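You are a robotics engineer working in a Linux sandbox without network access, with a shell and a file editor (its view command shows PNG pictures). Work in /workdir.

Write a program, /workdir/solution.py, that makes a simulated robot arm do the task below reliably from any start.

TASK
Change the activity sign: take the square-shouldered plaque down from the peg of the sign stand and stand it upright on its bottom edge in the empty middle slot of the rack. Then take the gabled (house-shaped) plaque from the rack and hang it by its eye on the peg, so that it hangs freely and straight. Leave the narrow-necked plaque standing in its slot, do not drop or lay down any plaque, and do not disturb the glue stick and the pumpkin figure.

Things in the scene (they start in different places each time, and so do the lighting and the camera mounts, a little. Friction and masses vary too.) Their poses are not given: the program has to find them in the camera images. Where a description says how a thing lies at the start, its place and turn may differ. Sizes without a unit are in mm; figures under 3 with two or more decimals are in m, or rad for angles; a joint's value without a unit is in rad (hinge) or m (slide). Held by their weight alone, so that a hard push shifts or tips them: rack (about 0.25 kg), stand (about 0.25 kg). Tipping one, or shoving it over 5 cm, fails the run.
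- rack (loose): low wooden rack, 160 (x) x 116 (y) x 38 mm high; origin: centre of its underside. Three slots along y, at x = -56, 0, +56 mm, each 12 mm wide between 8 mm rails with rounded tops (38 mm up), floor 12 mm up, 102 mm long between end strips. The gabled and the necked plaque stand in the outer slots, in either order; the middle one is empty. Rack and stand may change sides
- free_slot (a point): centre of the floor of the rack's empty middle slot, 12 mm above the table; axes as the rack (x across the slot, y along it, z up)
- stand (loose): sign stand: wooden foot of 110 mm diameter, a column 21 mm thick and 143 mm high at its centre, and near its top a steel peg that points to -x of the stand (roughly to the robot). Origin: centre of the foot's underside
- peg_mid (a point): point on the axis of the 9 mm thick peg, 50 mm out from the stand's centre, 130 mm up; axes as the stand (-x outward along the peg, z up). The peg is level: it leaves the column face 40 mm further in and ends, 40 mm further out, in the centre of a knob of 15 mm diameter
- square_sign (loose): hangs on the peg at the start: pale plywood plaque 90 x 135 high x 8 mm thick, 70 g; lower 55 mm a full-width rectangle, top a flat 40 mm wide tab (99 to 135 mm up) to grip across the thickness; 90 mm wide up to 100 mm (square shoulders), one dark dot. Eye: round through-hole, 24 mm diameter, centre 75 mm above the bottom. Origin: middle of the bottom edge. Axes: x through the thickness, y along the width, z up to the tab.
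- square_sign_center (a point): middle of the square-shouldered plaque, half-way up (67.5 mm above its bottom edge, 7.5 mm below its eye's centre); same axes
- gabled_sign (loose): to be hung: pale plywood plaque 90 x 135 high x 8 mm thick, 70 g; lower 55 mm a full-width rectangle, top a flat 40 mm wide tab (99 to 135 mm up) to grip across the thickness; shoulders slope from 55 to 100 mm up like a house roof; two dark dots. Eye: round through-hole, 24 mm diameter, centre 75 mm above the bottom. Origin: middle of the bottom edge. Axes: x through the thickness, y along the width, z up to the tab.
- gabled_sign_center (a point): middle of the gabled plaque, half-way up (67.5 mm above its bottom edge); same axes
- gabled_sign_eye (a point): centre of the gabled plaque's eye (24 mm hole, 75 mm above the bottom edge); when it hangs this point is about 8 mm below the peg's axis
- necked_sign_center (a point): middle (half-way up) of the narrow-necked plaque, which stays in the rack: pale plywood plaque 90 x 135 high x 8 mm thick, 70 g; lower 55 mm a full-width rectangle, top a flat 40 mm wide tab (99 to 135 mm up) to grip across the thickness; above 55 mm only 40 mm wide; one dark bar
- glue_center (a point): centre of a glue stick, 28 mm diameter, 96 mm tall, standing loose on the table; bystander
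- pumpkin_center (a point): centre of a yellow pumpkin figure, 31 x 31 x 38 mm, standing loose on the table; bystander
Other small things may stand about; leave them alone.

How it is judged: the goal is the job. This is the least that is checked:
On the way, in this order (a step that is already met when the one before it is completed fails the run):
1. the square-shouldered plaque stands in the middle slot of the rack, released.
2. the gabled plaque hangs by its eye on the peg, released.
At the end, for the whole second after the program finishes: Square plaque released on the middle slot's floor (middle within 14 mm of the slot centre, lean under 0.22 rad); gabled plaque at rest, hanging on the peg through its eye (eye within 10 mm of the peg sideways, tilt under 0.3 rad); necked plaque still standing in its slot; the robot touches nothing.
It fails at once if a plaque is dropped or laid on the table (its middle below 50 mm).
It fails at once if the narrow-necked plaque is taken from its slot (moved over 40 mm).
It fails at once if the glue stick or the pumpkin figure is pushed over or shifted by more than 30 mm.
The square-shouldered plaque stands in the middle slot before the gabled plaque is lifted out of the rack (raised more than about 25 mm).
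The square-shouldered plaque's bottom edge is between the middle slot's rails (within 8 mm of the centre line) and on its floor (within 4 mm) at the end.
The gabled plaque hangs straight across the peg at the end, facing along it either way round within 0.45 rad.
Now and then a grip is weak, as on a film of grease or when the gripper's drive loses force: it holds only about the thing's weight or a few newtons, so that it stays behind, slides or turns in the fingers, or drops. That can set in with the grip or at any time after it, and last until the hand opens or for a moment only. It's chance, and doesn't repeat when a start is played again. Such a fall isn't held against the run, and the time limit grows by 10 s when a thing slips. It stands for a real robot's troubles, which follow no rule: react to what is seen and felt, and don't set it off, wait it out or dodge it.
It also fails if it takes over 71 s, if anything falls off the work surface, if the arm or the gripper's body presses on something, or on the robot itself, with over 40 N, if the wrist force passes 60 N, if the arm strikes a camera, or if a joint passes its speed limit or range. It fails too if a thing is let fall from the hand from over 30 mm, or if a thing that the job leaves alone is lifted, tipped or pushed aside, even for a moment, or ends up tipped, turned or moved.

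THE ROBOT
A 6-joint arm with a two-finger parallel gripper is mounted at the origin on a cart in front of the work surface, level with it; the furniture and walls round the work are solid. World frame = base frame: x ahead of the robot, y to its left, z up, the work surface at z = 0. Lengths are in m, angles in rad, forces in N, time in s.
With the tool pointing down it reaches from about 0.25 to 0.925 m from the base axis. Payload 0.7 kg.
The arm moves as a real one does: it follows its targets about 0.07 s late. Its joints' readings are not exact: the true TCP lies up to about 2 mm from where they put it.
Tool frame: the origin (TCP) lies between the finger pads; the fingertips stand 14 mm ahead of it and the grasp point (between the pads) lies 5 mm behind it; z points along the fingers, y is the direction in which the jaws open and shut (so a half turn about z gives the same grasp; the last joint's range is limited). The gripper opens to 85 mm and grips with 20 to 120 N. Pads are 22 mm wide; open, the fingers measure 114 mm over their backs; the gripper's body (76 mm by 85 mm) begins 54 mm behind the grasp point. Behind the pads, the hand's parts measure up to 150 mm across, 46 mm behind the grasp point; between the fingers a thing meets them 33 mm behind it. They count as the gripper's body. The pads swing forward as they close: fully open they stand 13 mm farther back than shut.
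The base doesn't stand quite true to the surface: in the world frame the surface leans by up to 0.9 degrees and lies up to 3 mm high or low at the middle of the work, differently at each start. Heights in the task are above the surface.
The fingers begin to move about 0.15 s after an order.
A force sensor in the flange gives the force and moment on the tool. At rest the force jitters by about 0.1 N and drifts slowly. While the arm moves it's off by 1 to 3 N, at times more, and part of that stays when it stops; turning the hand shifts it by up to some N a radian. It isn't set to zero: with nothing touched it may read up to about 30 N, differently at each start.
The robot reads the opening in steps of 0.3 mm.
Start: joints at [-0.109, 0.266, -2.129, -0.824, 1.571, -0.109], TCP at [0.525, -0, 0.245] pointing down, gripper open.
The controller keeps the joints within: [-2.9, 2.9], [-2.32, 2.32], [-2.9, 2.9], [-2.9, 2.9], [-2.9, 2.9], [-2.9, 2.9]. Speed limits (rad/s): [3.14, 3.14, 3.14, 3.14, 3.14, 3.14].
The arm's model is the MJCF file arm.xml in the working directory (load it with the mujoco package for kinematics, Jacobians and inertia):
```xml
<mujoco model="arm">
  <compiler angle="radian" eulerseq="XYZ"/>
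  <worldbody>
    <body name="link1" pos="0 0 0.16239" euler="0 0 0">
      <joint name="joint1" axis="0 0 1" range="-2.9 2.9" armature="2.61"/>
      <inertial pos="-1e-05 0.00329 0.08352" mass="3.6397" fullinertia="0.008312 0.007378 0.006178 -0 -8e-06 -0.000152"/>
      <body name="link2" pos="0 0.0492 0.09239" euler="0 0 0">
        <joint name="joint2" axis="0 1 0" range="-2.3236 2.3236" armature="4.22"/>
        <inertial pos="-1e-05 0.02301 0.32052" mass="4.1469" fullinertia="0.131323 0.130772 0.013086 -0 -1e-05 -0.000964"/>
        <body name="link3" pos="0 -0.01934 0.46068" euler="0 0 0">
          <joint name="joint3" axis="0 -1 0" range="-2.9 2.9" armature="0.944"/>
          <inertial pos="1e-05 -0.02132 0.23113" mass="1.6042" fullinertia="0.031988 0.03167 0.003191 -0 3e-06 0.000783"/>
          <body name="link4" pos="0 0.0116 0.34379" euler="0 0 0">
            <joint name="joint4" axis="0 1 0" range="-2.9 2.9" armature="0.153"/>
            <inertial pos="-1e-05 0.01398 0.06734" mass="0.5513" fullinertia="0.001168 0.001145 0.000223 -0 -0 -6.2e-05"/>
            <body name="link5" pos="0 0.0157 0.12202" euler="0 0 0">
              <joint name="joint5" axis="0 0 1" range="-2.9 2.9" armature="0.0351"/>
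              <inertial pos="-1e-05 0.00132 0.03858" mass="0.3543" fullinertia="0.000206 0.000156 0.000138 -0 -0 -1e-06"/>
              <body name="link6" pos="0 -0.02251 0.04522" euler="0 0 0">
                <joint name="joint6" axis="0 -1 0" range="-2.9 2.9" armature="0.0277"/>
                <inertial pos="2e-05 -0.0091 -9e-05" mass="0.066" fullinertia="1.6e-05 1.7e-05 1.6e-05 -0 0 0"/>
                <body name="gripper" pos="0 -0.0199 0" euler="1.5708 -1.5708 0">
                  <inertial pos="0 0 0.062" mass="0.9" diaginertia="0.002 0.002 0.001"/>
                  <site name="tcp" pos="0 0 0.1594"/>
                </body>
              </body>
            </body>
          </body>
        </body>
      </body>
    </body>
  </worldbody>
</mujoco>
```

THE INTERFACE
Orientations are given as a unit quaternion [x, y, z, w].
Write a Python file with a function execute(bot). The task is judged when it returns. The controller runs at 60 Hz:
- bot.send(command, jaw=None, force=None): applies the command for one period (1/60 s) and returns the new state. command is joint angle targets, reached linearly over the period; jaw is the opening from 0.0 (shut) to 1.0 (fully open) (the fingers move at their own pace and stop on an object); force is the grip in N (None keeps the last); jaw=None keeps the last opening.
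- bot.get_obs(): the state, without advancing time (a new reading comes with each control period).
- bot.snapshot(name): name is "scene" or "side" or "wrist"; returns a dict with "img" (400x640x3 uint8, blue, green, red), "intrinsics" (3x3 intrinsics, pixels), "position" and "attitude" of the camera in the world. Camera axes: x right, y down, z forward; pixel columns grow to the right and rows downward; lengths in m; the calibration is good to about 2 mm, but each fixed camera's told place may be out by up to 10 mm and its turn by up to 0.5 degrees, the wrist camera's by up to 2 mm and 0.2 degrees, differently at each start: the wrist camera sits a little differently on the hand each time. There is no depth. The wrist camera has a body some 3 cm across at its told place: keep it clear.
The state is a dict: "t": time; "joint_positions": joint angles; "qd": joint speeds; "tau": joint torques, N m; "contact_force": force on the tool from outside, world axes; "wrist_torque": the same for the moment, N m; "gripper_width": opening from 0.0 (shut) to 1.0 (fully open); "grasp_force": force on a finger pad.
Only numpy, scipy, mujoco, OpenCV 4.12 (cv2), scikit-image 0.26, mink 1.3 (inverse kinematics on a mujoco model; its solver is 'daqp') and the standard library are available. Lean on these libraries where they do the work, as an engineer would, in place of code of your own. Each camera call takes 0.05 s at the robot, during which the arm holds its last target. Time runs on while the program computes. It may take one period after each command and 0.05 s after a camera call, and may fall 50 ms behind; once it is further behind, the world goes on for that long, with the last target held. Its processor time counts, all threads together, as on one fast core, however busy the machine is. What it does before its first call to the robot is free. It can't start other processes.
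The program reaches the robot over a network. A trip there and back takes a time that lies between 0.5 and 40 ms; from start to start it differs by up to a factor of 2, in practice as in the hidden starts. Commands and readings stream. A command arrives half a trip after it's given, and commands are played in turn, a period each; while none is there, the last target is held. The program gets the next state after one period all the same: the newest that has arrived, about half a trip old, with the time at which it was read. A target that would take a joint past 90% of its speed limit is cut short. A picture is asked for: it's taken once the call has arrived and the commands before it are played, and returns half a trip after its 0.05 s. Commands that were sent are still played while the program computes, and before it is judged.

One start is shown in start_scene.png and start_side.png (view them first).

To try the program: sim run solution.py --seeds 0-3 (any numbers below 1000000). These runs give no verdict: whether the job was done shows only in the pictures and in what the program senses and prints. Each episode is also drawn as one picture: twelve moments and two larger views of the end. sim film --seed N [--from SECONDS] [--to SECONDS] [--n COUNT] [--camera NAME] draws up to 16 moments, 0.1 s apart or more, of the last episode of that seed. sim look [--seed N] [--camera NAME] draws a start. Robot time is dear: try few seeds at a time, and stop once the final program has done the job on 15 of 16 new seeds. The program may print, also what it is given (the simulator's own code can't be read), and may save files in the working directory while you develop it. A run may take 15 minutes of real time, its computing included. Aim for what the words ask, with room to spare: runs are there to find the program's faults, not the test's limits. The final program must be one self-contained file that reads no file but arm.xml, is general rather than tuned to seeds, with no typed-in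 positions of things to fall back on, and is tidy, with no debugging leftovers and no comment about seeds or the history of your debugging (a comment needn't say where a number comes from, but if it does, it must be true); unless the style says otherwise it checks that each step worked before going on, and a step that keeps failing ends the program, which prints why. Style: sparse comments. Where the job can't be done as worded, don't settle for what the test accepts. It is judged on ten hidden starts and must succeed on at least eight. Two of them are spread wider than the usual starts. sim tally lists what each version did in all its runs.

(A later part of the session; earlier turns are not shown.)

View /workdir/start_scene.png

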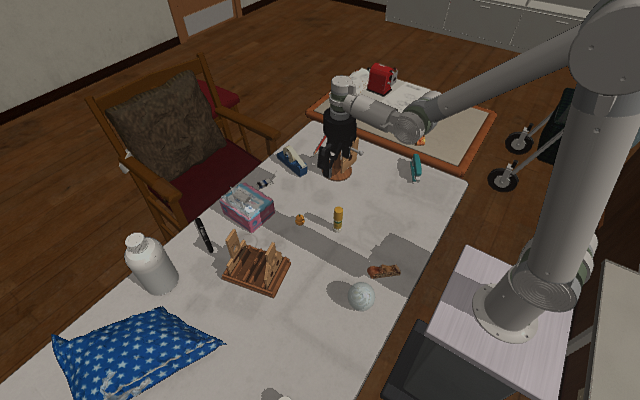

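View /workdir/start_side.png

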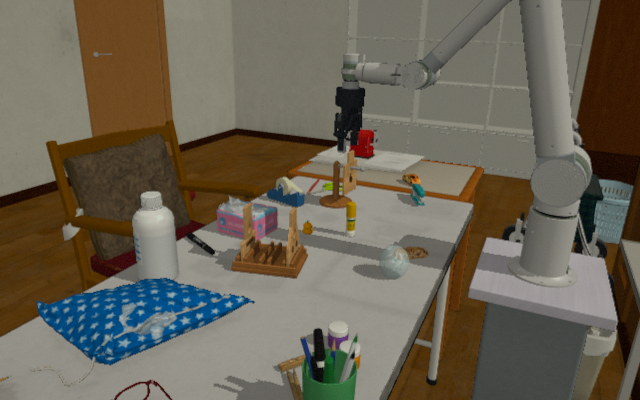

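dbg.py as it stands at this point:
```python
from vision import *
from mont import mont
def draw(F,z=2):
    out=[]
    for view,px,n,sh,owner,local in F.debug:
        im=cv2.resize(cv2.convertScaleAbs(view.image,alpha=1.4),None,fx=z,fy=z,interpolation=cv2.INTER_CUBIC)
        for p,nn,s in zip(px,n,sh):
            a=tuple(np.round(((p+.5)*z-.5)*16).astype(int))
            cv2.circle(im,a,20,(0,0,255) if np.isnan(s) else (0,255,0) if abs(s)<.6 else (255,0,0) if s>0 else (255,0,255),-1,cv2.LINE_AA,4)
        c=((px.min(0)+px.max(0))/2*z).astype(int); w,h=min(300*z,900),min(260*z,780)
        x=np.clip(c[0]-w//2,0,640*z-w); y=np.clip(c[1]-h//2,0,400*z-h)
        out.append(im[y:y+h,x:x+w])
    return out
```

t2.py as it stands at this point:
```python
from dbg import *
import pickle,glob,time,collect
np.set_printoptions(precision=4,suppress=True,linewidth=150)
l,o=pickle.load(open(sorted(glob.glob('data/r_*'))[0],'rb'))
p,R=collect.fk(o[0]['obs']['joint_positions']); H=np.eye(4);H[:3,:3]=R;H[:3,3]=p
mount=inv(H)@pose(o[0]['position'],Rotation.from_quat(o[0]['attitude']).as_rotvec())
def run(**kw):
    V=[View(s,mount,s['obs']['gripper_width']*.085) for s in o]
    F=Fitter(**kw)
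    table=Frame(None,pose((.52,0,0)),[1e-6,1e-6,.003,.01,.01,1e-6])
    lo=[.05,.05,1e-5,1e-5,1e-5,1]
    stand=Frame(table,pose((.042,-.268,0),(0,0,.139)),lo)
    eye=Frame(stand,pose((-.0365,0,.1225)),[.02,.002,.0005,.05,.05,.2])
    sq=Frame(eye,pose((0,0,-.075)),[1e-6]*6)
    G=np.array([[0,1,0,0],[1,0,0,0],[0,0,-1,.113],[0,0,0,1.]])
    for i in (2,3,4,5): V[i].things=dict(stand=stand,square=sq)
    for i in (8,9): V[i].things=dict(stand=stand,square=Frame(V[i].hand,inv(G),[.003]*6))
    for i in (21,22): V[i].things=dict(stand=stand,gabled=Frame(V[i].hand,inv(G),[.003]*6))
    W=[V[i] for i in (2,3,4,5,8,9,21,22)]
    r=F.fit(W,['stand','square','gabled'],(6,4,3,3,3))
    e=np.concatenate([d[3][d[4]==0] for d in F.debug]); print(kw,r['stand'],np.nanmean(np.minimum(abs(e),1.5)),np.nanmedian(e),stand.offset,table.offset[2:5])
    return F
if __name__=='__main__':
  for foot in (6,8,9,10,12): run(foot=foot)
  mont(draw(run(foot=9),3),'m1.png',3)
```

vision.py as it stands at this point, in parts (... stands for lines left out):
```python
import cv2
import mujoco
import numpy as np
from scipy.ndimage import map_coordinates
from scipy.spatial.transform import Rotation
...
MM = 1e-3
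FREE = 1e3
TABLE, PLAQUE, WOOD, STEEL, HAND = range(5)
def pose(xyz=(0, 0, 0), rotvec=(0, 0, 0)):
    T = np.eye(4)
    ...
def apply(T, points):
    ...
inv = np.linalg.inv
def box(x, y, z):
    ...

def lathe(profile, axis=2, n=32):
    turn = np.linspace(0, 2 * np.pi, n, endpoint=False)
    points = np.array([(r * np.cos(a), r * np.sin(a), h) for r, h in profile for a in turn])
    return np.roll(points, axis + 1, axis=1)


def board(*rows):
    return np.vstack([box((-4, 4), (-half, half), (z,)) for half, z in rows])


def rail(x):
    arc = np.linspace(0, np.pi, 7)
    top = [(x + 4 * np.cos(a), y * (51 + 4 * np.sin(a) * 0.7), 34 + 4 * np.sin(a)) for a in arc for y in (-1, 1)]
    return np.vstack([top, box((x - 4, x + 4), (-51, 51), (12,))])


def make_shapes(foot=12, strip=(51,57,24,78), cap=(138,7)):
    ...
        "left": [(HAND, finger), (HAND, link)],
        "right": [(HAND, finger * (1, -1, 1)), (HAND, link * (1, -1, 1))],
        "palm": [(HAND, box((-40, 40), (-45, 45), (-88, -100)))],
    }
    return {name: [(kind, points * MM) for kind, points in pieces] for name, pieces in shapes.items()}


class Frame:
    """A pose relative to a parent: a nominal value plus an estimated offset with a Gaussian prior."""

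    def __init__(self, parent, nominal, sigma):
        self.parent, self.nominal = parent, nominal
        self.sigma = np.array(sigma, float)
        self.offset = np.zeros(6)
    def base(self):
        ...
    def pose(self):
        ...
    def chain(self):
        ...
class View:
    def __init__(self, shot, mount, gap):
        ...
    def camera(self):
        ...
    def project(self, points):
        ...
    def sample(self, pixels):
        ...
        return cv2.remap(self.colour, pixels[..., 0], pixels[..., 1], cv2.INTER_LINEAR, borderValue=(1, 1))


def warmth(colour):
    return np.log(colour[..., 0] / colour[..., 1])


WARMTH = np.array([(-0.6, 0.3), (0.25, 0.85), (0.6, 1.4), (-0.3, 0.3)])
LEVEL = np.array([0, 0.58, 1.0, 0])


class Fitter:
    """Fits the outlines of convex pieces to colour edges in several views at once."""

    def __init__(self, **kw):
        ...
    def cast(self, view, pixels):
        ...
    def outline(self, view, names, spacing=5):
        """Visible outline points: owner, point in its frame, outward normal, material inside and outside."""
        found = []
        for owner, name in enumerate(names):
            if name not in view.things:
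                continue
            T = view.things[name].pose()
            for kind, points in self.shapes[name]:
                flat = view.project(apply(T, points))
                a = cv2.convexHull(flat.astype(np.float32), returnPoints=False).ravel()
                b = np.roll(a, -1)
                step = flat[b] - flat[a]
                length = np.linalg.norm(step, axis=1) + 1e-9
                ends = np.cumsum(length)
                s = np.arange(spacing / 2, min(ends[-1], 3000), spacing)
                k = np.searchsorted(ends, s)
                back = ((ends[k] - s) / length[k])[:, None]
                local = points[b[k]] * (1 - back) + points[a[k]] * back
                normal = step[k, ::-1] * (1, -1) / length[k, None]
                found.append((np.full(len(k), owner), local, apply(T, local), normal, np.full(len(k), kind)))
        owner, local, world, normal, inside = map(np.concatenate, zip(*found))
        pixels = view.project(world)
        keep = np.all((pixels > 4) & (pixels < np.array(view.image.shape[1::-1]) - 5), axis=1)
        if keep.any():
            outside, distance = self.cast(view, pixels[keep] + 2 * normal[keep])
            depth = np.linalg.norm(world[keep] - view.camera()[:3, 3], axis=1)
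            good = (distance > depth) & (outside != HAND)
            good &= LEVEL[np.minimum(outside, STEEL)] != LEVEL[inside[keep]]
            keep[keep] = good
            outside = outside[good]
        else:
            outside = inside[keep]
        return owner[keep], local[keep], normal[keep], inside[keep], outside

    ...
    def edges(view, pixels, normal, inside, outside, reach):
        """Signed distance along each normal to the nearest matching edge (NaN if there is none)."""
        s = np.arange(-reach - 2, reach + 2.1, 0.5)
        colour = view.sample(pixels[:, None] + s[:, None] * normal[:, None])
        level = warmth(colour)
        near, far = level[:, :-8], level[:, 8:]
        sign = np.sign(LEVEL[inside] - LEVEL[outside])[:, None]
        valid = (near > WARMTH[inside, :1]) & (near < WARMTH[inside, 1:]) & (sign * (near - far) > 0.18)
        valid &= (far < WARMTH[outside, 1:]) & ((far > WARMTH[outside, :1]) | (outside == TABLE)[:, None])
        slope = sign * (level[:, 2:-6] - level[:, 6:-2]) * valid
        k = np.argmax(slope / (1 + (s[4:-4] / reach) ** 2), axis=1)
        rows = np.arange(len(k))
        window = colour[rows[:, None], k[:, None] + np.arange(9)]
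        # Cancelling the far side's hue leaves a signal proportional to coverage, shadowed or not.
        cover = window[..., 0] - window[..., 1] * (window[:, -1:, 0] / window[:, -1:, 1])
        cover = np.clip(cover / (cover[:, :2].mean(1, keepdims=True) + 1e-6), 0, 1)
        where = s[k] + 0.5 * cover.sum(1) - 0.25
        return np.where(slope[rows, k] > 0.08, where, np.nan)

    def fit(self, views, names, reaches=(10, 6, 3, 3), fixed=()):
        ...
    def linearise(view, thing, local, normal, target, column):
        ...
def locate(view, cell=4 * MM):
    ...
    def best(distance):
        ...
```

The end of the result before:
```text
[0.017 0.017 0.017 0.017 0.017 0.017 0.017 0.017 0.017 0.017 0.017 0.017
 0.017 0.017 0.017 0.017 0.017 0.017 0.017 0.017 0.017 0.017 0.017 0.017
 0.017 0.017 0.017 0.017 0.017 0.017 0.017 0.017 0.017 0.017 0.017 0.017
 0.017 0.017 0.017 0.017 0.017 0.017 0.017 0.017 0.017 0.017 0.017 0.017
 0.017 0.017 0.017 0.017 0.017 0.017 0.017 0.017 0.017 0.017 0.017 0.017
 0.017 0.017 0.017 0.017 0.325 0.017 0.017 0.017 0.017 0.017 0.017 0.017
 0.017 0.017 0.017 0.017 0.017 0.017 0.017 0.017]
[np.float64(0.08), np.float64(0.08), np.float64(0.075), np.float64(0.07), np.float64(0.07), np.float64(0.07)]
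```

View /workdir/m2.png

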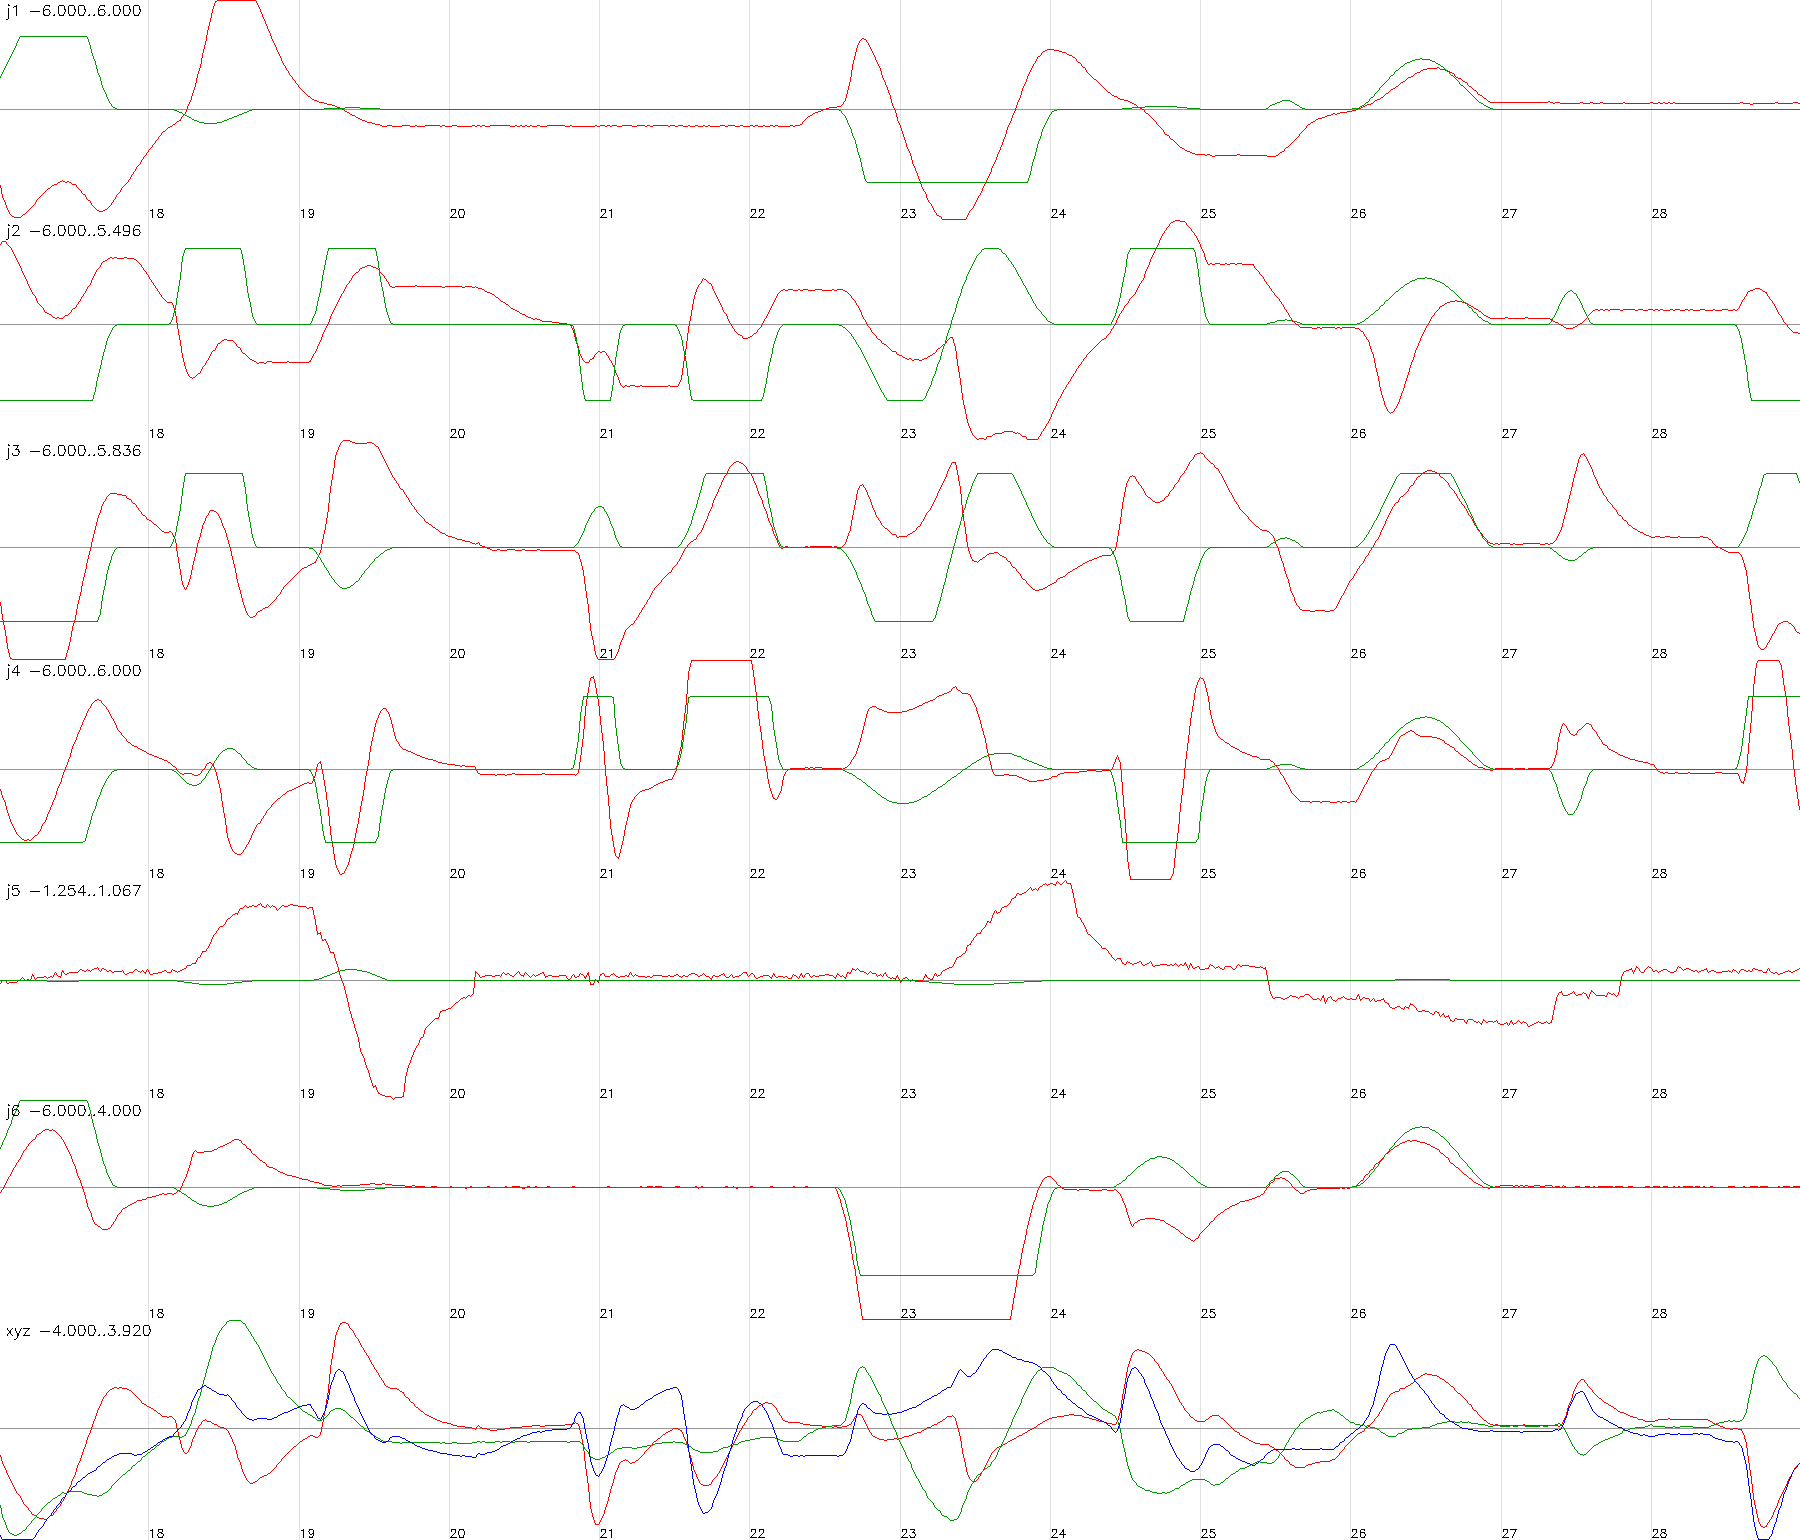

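```bash
cd /workdir; python - <<'E'
s=open('vision.py').read()
a=s.index('def rail(x):'); b=s.index('class Frame:')
s=s[:a]+'''def dome(radius, n=4):
    """(inset, drop) pairs that round an edge."""
    return [(radius * (1 - np.cos(a)), radius * (1 - np.sin(a))) for a in np.linspace(0, np.pi / 2, n)]


def bar(x, y, z, radius):
    """A block whose top edges are rounded."""
    top = [box((x[0] + i, x[1] - i), (y[0] + i, y[1] - i), (z[1] - d,)) for i, d in dome(radius)]
    return np.vstack([box(x, y, z[:1])] + top)


DEF=dict(foot=8,fb=1.5,cap=4,ch=143,cr=8,cx=13,sy=57,sh=24,sx=78,sb=3,ry=55,bb=1.5,fr=55,col=10.5)
def make_shapes(**kw):
    p=type('P',(),{**DEF,**kw})
    tab = board((20, 55), (20, 135))
    knob = [(7.5 * np.sin(a), -90 + 7.5 * np.cos(a)) for a in np.linspace(0.2, np.pi - 0.2, 8)]
    peg = [[(p.cr, -10), (p.cr, -p.cx)], [(4.5, -p.cx), (4.5, -85)], knob]
    finger = np.vstack([box((-12, 12), (0, 10), (15,)), box((-15, 15), (0, 20), (-24,))])
    link = np.vstack([box((-14, 14), (2, 30), (-22,)), box((-21, 21), (2, 75), (-60,))])
    shapes = {
        "square": [(PLAQUE, board((45, 0), (45, 100))), (PLAQUE, tab)],
        "gabled": [(PLAQUE, board((45, 0), (45, 55), (20, 100))), (PLAQUE, tab)],
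        "necked": [(PLAQUE, board((45, 0), (45, 55))), (PLAQUE, tab)],
        "rack": [(WOOD, bar((-80, 80), (-58, 58), (0, 12), p.bb))]
        + [(WOOD, bar((-p.sx, p.sx), y, (12, p.sh), p.sb)) for y in ((-p.sy, -51), (51, p.sy))]
        + [(WOOD, bar((x - 4, x + 4), (-p.ry, p.ry), (12, 38), 3.9)) for x in (-66, -46, -10, 10, 46, 66)],
        "stand": [(WOOD, lathe([(p.fr, 0)] + [(p.fr - i, p.foot - d) for i, d in dome(p.fb, 2)], n=48)),
                  (WOOD, lathe([(p.col, p.foot)] + [(p.col - i, p.ch - d) for i, d in dome(p.cap)]))]
        + [(STEEL, lathe(profile, axis=0) + (0, 0, 130)) for profile in peg],
        "left": [(HAND, finger), (HAND, link)],
        "right": [(HAND, finger * (1, -1, 1)), (HAND, link * (1, -1, 1))],
        "palm": [(HAND, box((-40, 40), (-45, 45), (-88, -100)))],
    }
    return {name: [(kind, points * MM) for kind, points in pieces] for name, pieces in shapes.items()}


'''+s[b:]
s=s.replace("n=32","n=24")
s=s.replace("(-0.3, 0.3)])\nLEVEL = np.array([0, 0.58, 1.0, 0])","(-0.3, 0.3), (-0.6, 0.3)])\nLEVEL = np.array([0, 0.58, 1.0, 0, 0])")
s=s.replace('''            good = (distance > depth) & (outside != HAND)
            good &= LEVEL[np.minimum(outside, STEEL)] != LEVEL[inside[keep]]
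''','''            good = (distance > depth) & (outside != inside[keep])
''')
s=s.replace('''        return np.where(slope[rows, k] > 0.08, where, np.nan)
''','''        where[slope[rows, k] < 0.08] = np.nan

        # Steel on the grey table shows only in brightness.
        light = np.log(colour.sum(2))
        slope = abs(light[:, 3:-5] - light[:, 5:-3]) * (np.maximum(near, far) < 0.3)
        k = np.argmax(slope / (1 + (s[4:-4] / reach) ** 2), axis=1)
        grey = np.where((slope[rows, k] > 0.03) & (reach <= 4), s[k + 4], np.nan)
        return np.where(sign[:, 0] == 0, grey, where)
''')
s=s.replace("(outside == TABLE)[:, None])","(LEVEL[outside] == 0)[:, None])")
open('vision.py','w').write(s)
E
cat > t2.py <<'E'
from dbg import *
import vision
import pickle,glob,time,collect
np.set_printoptions(precision=4,suppress=True,linewidth=150)
l,o=pickle.load(open(sorted(glob.glob('data/r_*'))[0],'rb'))
p,R=collect.fk(o[0]['obs']['joint_positions']); H=np.eye(4);H[:3,:3]=R;H[:3,3]=p
mount=inv(H)@pose(o[0]['position'],Rotation.from_quat(o[0]['attitude']).as_rotvec())
G=np.array([[0,1,0,0],[1,0,0,0],[0,0,-1,.113],[0,0,0,1.]])
V=[View(s,mount,s['obs']['gripper_width']*.085) for s in o]
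lo=[.05,.05,.003,.01,.01,1]; sl=[.002,.006,.0003,.003,.08,.03]
def run(what,**kw):
    F=Fitter(**kw)
    for v in V: v.hand.offset[:]=0
    if what=='stand':
        b=stand=Frame(None,pose((.5627,-.268,-.003),(0,0,.139)),lo)
        eye=Frame(stand,pose((-.0365,0,.1225)),[.02,.002,.0005,.05,.05,.2])
        sq=Frame(eye,pose((0,0,-.075)),[1e-6]*6)
        for i in (2,3,4,5): V[i].things=dict(stand=stand,square=sq)
        for i in (8,9): V[i].things=dict(stand=stand,square=Frame(V[i].hand,inv(G),[.003]*6))
        for i in (21,22): V[i].things=dict(stand=stand,gabled=Frame(V[i].hand,inv(G),[.003]*6))
        W=[V[i] for i in (2,3,4,5,8,9,21,22)]
    else:
        b=rack=Frame(None,pose((.582,.142,0),(0,0,-.295)),lo)
        th=dict(rack=rack,gabled=Frame(rack,pose((-.056,0,.012)),sl),necked=Frame(rack,pose((.056,0,.012)),sl))
        sq=Frame(rack,pose((0,0,.012)),sl)
        for i in (1,): V[i].things=dict(th)
        for i in (10,11): V[i].things=dict(th,square=Frame(V[i].hand,inv(G),[.003]*6))
        for i in (13,14,15,16,17): V[i].things=dict(th,square=sq)
        W=[V[i] for i in (1,10,11,13,14,15,16,17)]
    r=F.fit(W,[what,'square','gabled','necked'],(6,4,3,3))
    e=np.concatenate([d[3][d[4]==0] for d in F.debug]); F.b=b
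    return np.mean(np.minimum(np.nan_to_num(abs(e),nan=1.5),1.5)),F
if __name__=='__main__':
  for what,keys in (('stand','foot fb cap ch cr cx fr col'),('rack','sy sh sx sb ry bb')):
    cur=dict(vision.DEF); c=run(what,**cur)[0]
    for st in (2,1,.5):
      for k in keys.split():
        for sg in (1,-1):
          while True:
            n=dict(cur); n[k]+=sg*st
            if n[k]<=0 or (k=='cx' and n[k]<=10): break
            c2=run(what,**n)[0]
            if c2<c-.001: c,cur=c2,n
            else: break
      print(what,c,{k:cur[k] for k in keys.split()})
    c,F=run(what,**cur); print(F.b.offset,F.cov[F.b]); mont(draw(F,3),f'm_{what}.png',3)
E
time python t2.py
```

```text
stand 0.30483315308888753 {'foot': 6, 'fb': 1.5, 'cap': 10, 'ch': 143, 'cr': 8, 'cx': 13, 'fr': 55, 'col': 10.5}
stand 0.29150597927034033 {'foot': 6, 'fb': 1.5, 'cap': 9, 'ch': 143, 'cr': 8, 'cx': 12, 'fr': 55, 'col': 10.5}
stand 0.28699273428566474 {'foot': 6, 'fb': 1.5, 'cap': 9.5, 'ch': 143, 'cr': 8, 'cx': 12, 'fr': 55, 'col': 10.5}
[-0.      0.0001  0.001   0.0015 -0.0005 -0.0041] [0.0002 0.0002 0.0004 0.0015 0.0015 0.0024]
rack 0.3833841466017672 {'sy': 59, 'sh': 20, 'sx': 72, 'sb': 3, 'ry': 53, 'bb': 3.5}
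rack 0.3793028611263246 {'sy': 59, 'sh': 19, 'sx': 72, 'sb': 3, 'ry': 53, 'bb': 3.5}
rack 0.3793028611263246 {'sy': 59, 'sh': 19, 'sx': 72, 'sb': 3, 'ry': 53, 'bb': 3.5}
[ 0.0016 -0.0013  0.0018  0.0055  0.0048  0.0009] [0.0002 0.0002 0.0003 0.0026 0.003  0.0014]

real	0m15.948s
user	1m0.963s
sys	0m0.281s
```

View /workdir/m_rack.png

View /workdir/m_stand.png

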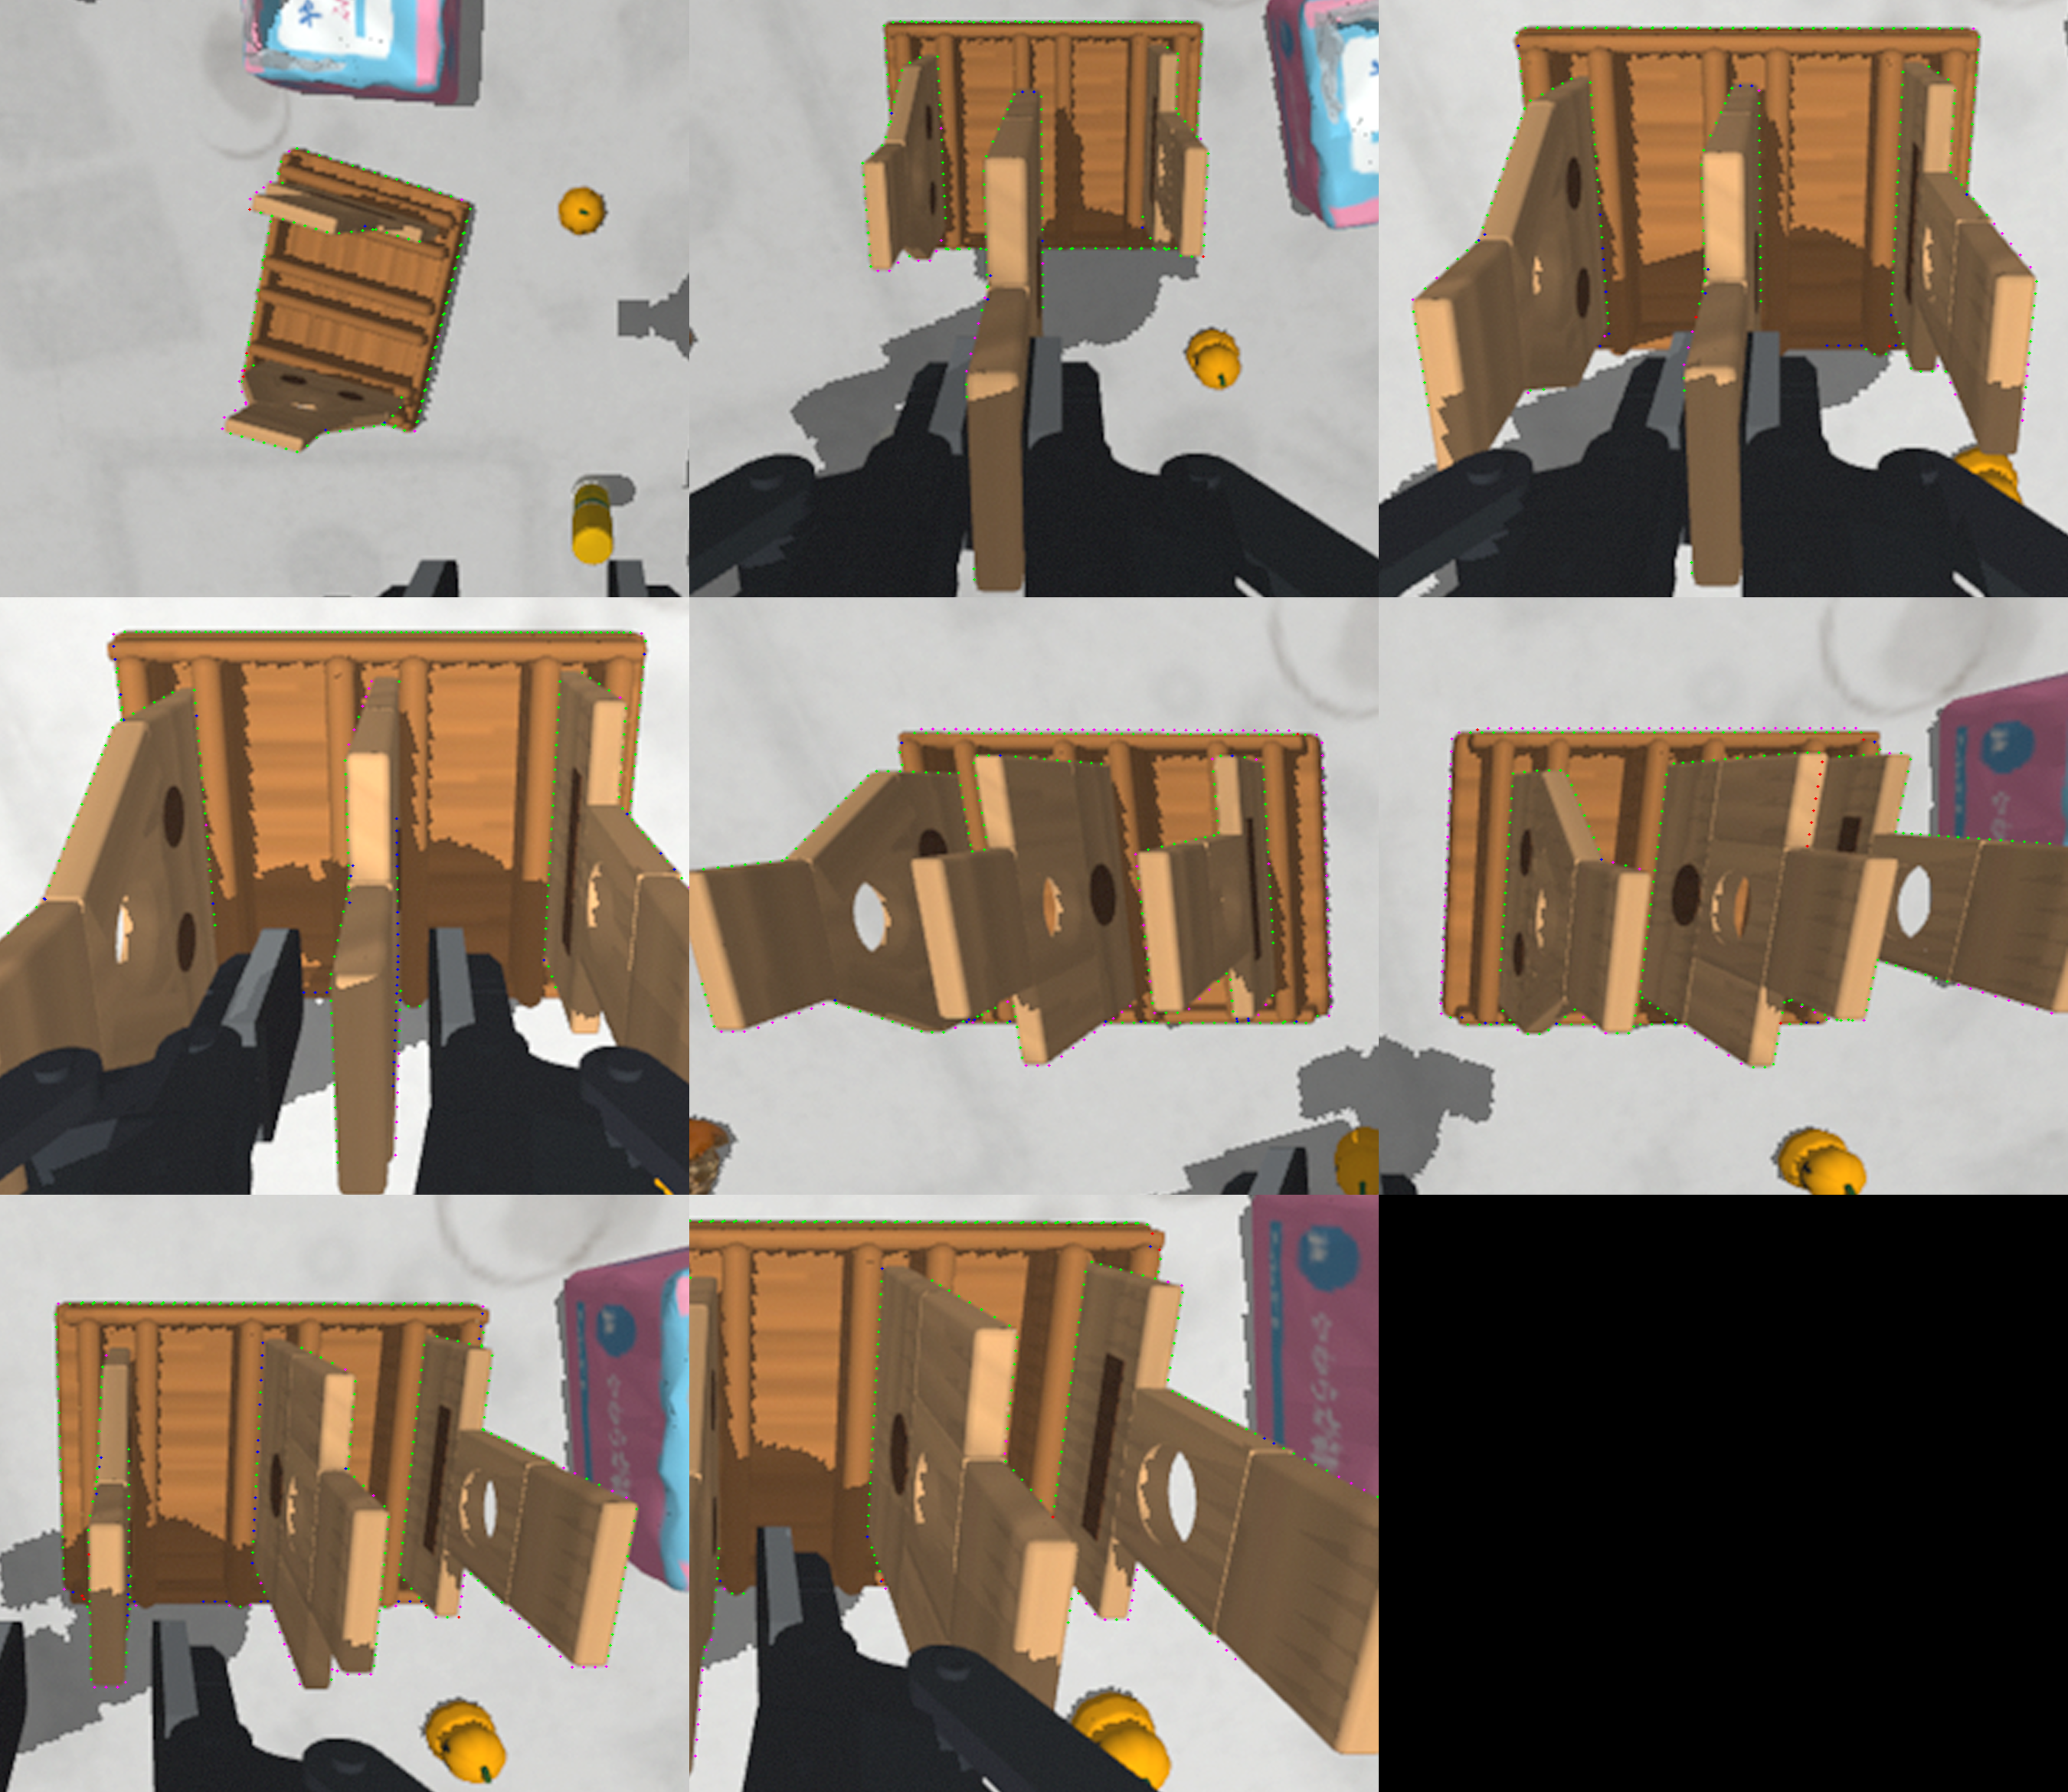

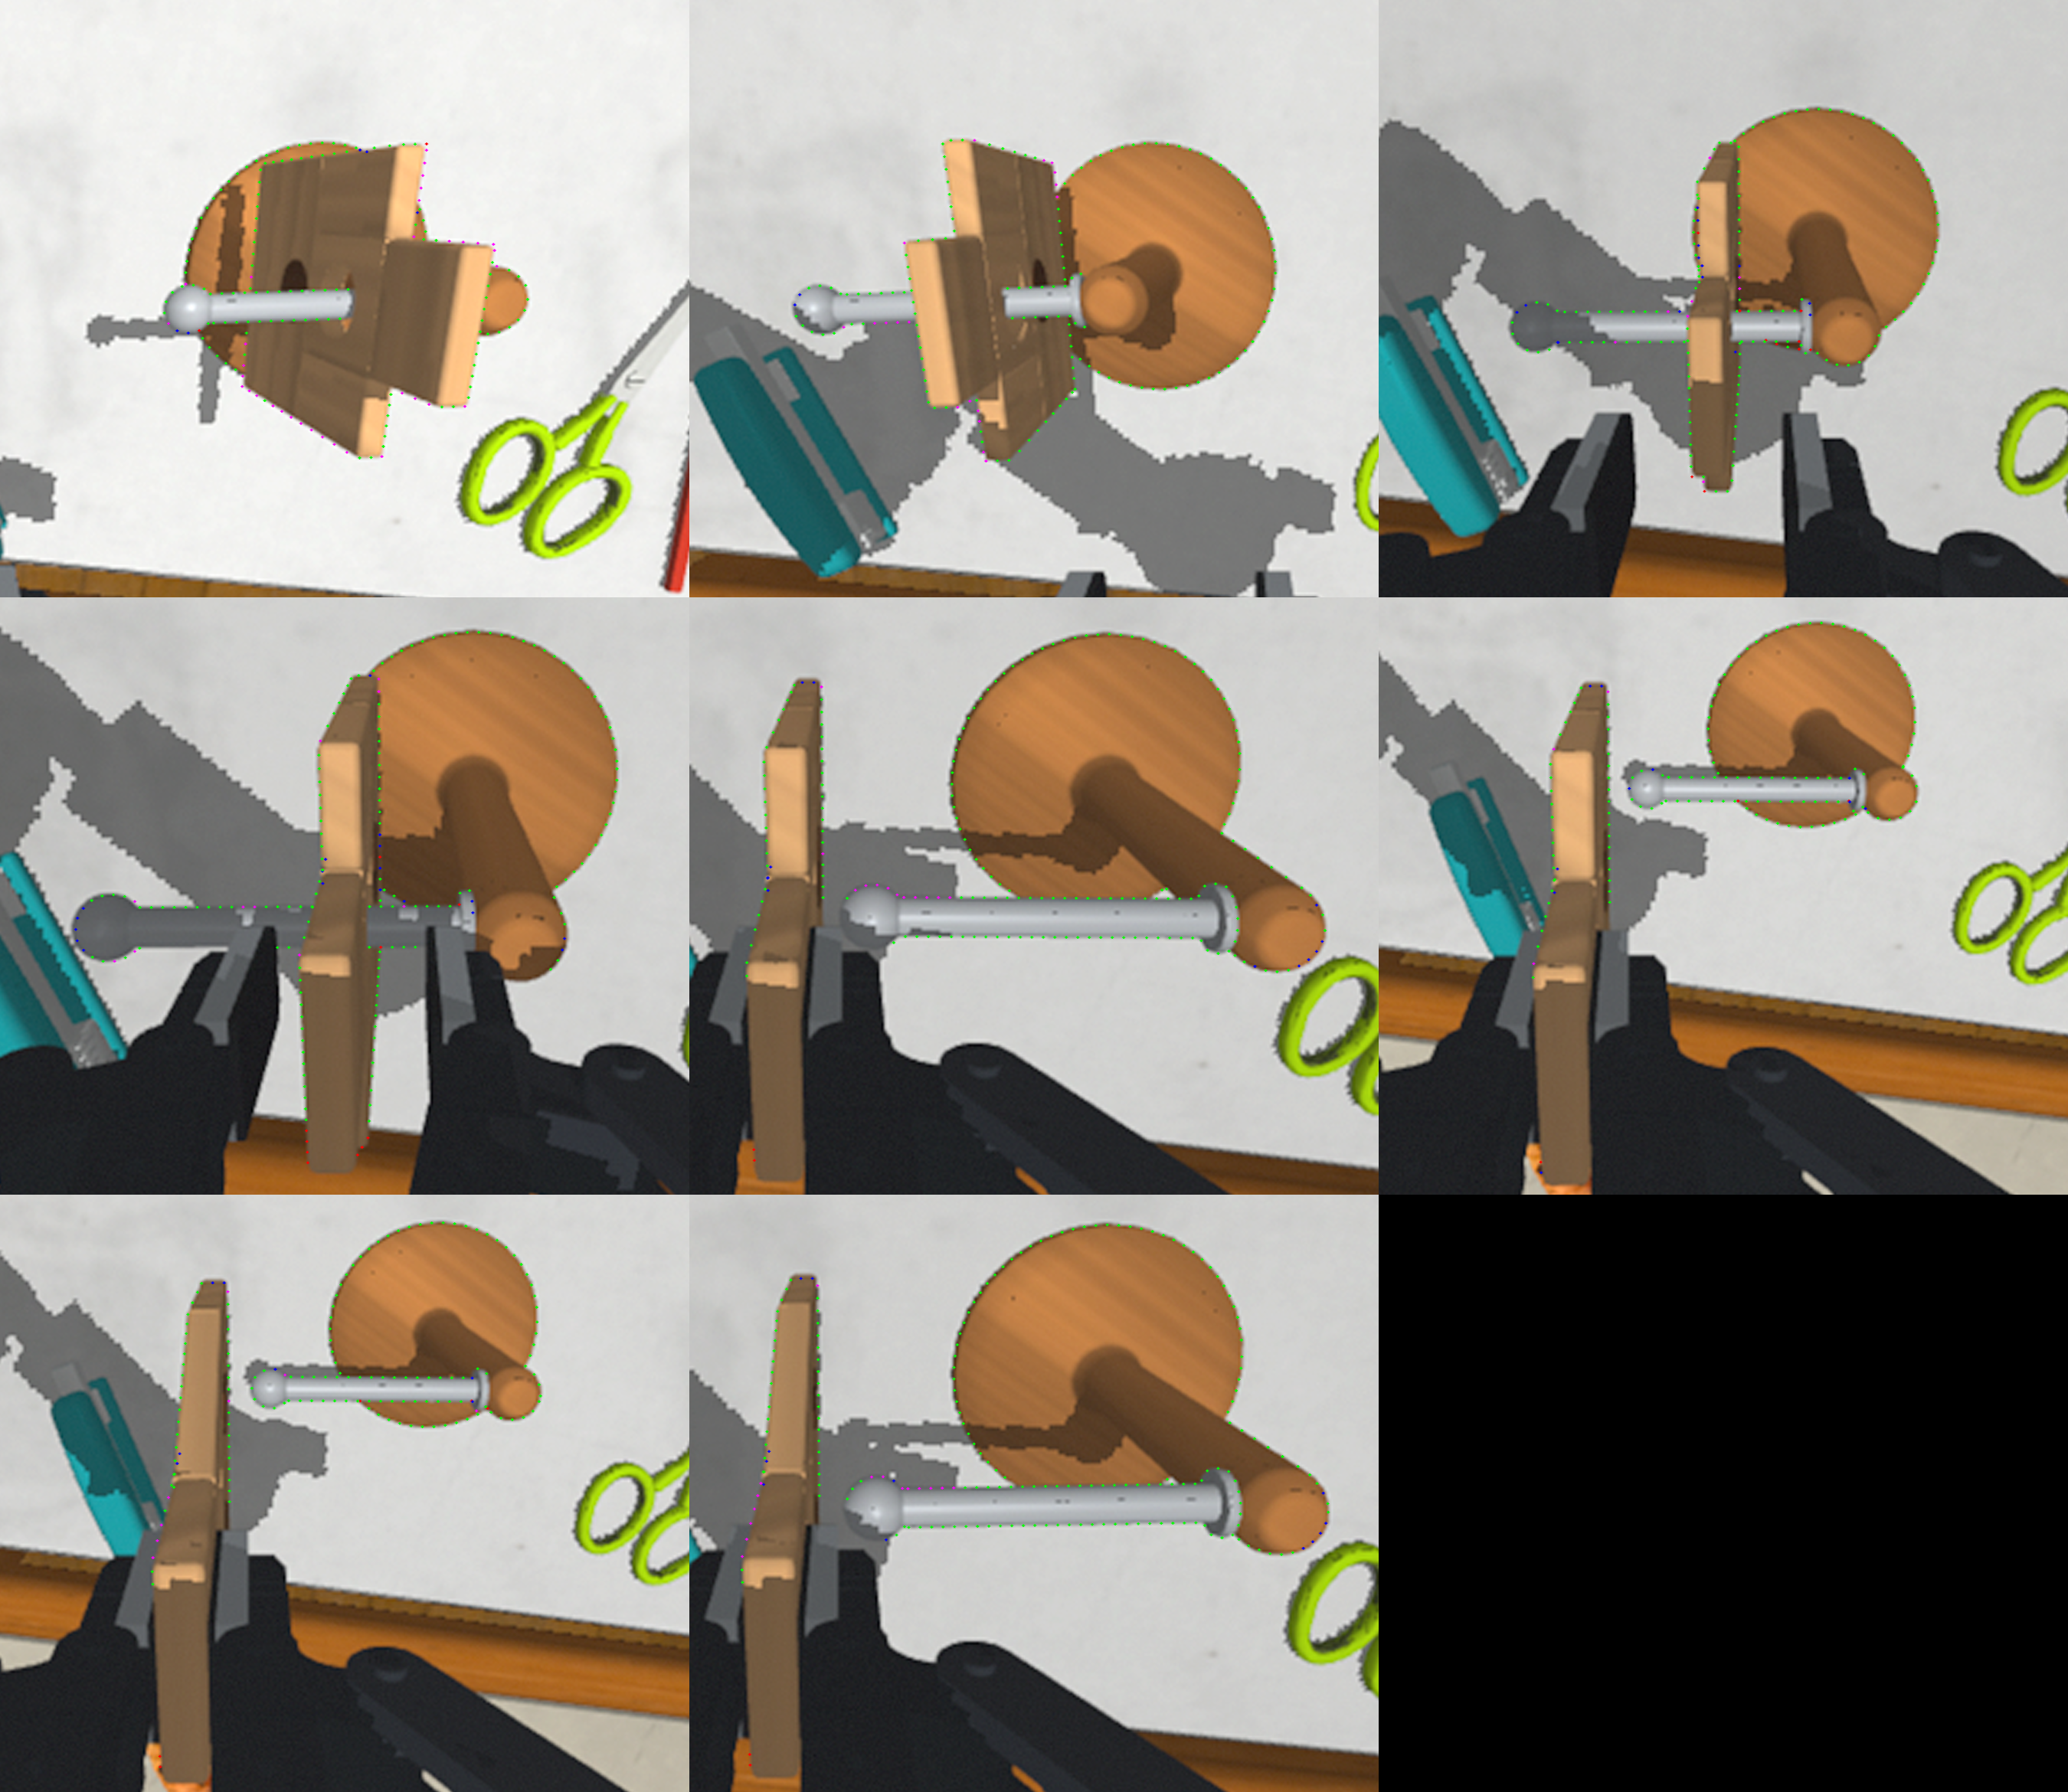

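```bash
cd /workdir; python - <<'E'
s=open('vision.py').read()
s=s.replace("DEF=dict(foot=8,fb=1.5,cap=4,ch=143,cr=8,cx=13,sy=57,sh=24,sx=78,sb=3,ry=55,bb=1.5,fr=55,col=10.5)","DEF=dict(foot=6,fb=1.5,cap=9.5,ch=143,cr=8,cx=12,sy=57,sh=28,sx=79,sb=3,ry=55,bb=1.5,fr=55,col=10.5,pb=.6)")
s=s.replace('''def board(*rows):
    return np.vstack([box((-4, 4), (-half, half), (z,)) for half, z in rows])''','''B=[.6]
def board(*rows):
    b=B[0]; mid=(rows[0][1]+rows[-1][1])/2
    return np.vstack([box((-4+b, 4-b), (-half, half), (z,)) for half, z in rows]+[box((-4, 4), (-half+b, half-b), (z-b*np.sign(z-mid),)) for half, z in rows])''')
s=s.replace("    tab = board((20, 55), (20, 135))","    B[0]=p.pb\n    tab = board((20, 50), (20, 135))")
open('vision.py','w').write(s)
s=open('t2.py').read()
s=s.replace("'foot fb cap ch cr cx fr col'","'pb foot fb'").replace("'sy sh sx sb ry bb'","'pb sh sx sb ry bb sy'").replace("(2,1,.5)","(1,.5,.25)").replace("d[3][d[4]==0]","d[3]").replace("mont(draw(F,3),f'm_{what}.png',3)","")
open('t2.py','w').write(s)
E
OPENBLAS_NUM_THREADS=1 python t2.py
```

```text
stand 0.3111550578091197 {'pb': 0.6, 'foot': 6, 'fb': 1.5}
stand 0.30532254772574713 {'pb': 1.1, 'foot': 6, 'fb': 1.5}
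stand 0.30532254772574713 {'pb': 1.1, 'foot': 6, 'fb': 1.5}
[-0.0001  0.0001  0.0015  0.0008 -0.0005 -0.0045] [0.0002 0.0002 0.0003 0.0015 0.0014 0.0024]
rack 0.3601209922602891 {'pb': 0.6, 'sh': 27, 'sx': 76, 'sb': 3, 'ry': 54, 'bb': 2.5, 'sy': 57}
rack 0.3601209922602891 {'pb': 0.6, 'sh': 27, 'sx': 76, 'sb': 3, 'ry': 54, 'bb': 2.5, 'sy': 57}
rack 0.3515213169089151 {'pb': 0.6, 'sh': 27, 'sx': 76, 'sb': 3, 'ry': 54, 'bb': 2.5, 'sy': 56.75}
[ 0.0016 -0.0012  0.0019  0.0022  0.0055  0.0011] [0.0002 0.0002 0.0003 0.0024 0.003  0.0014]
```

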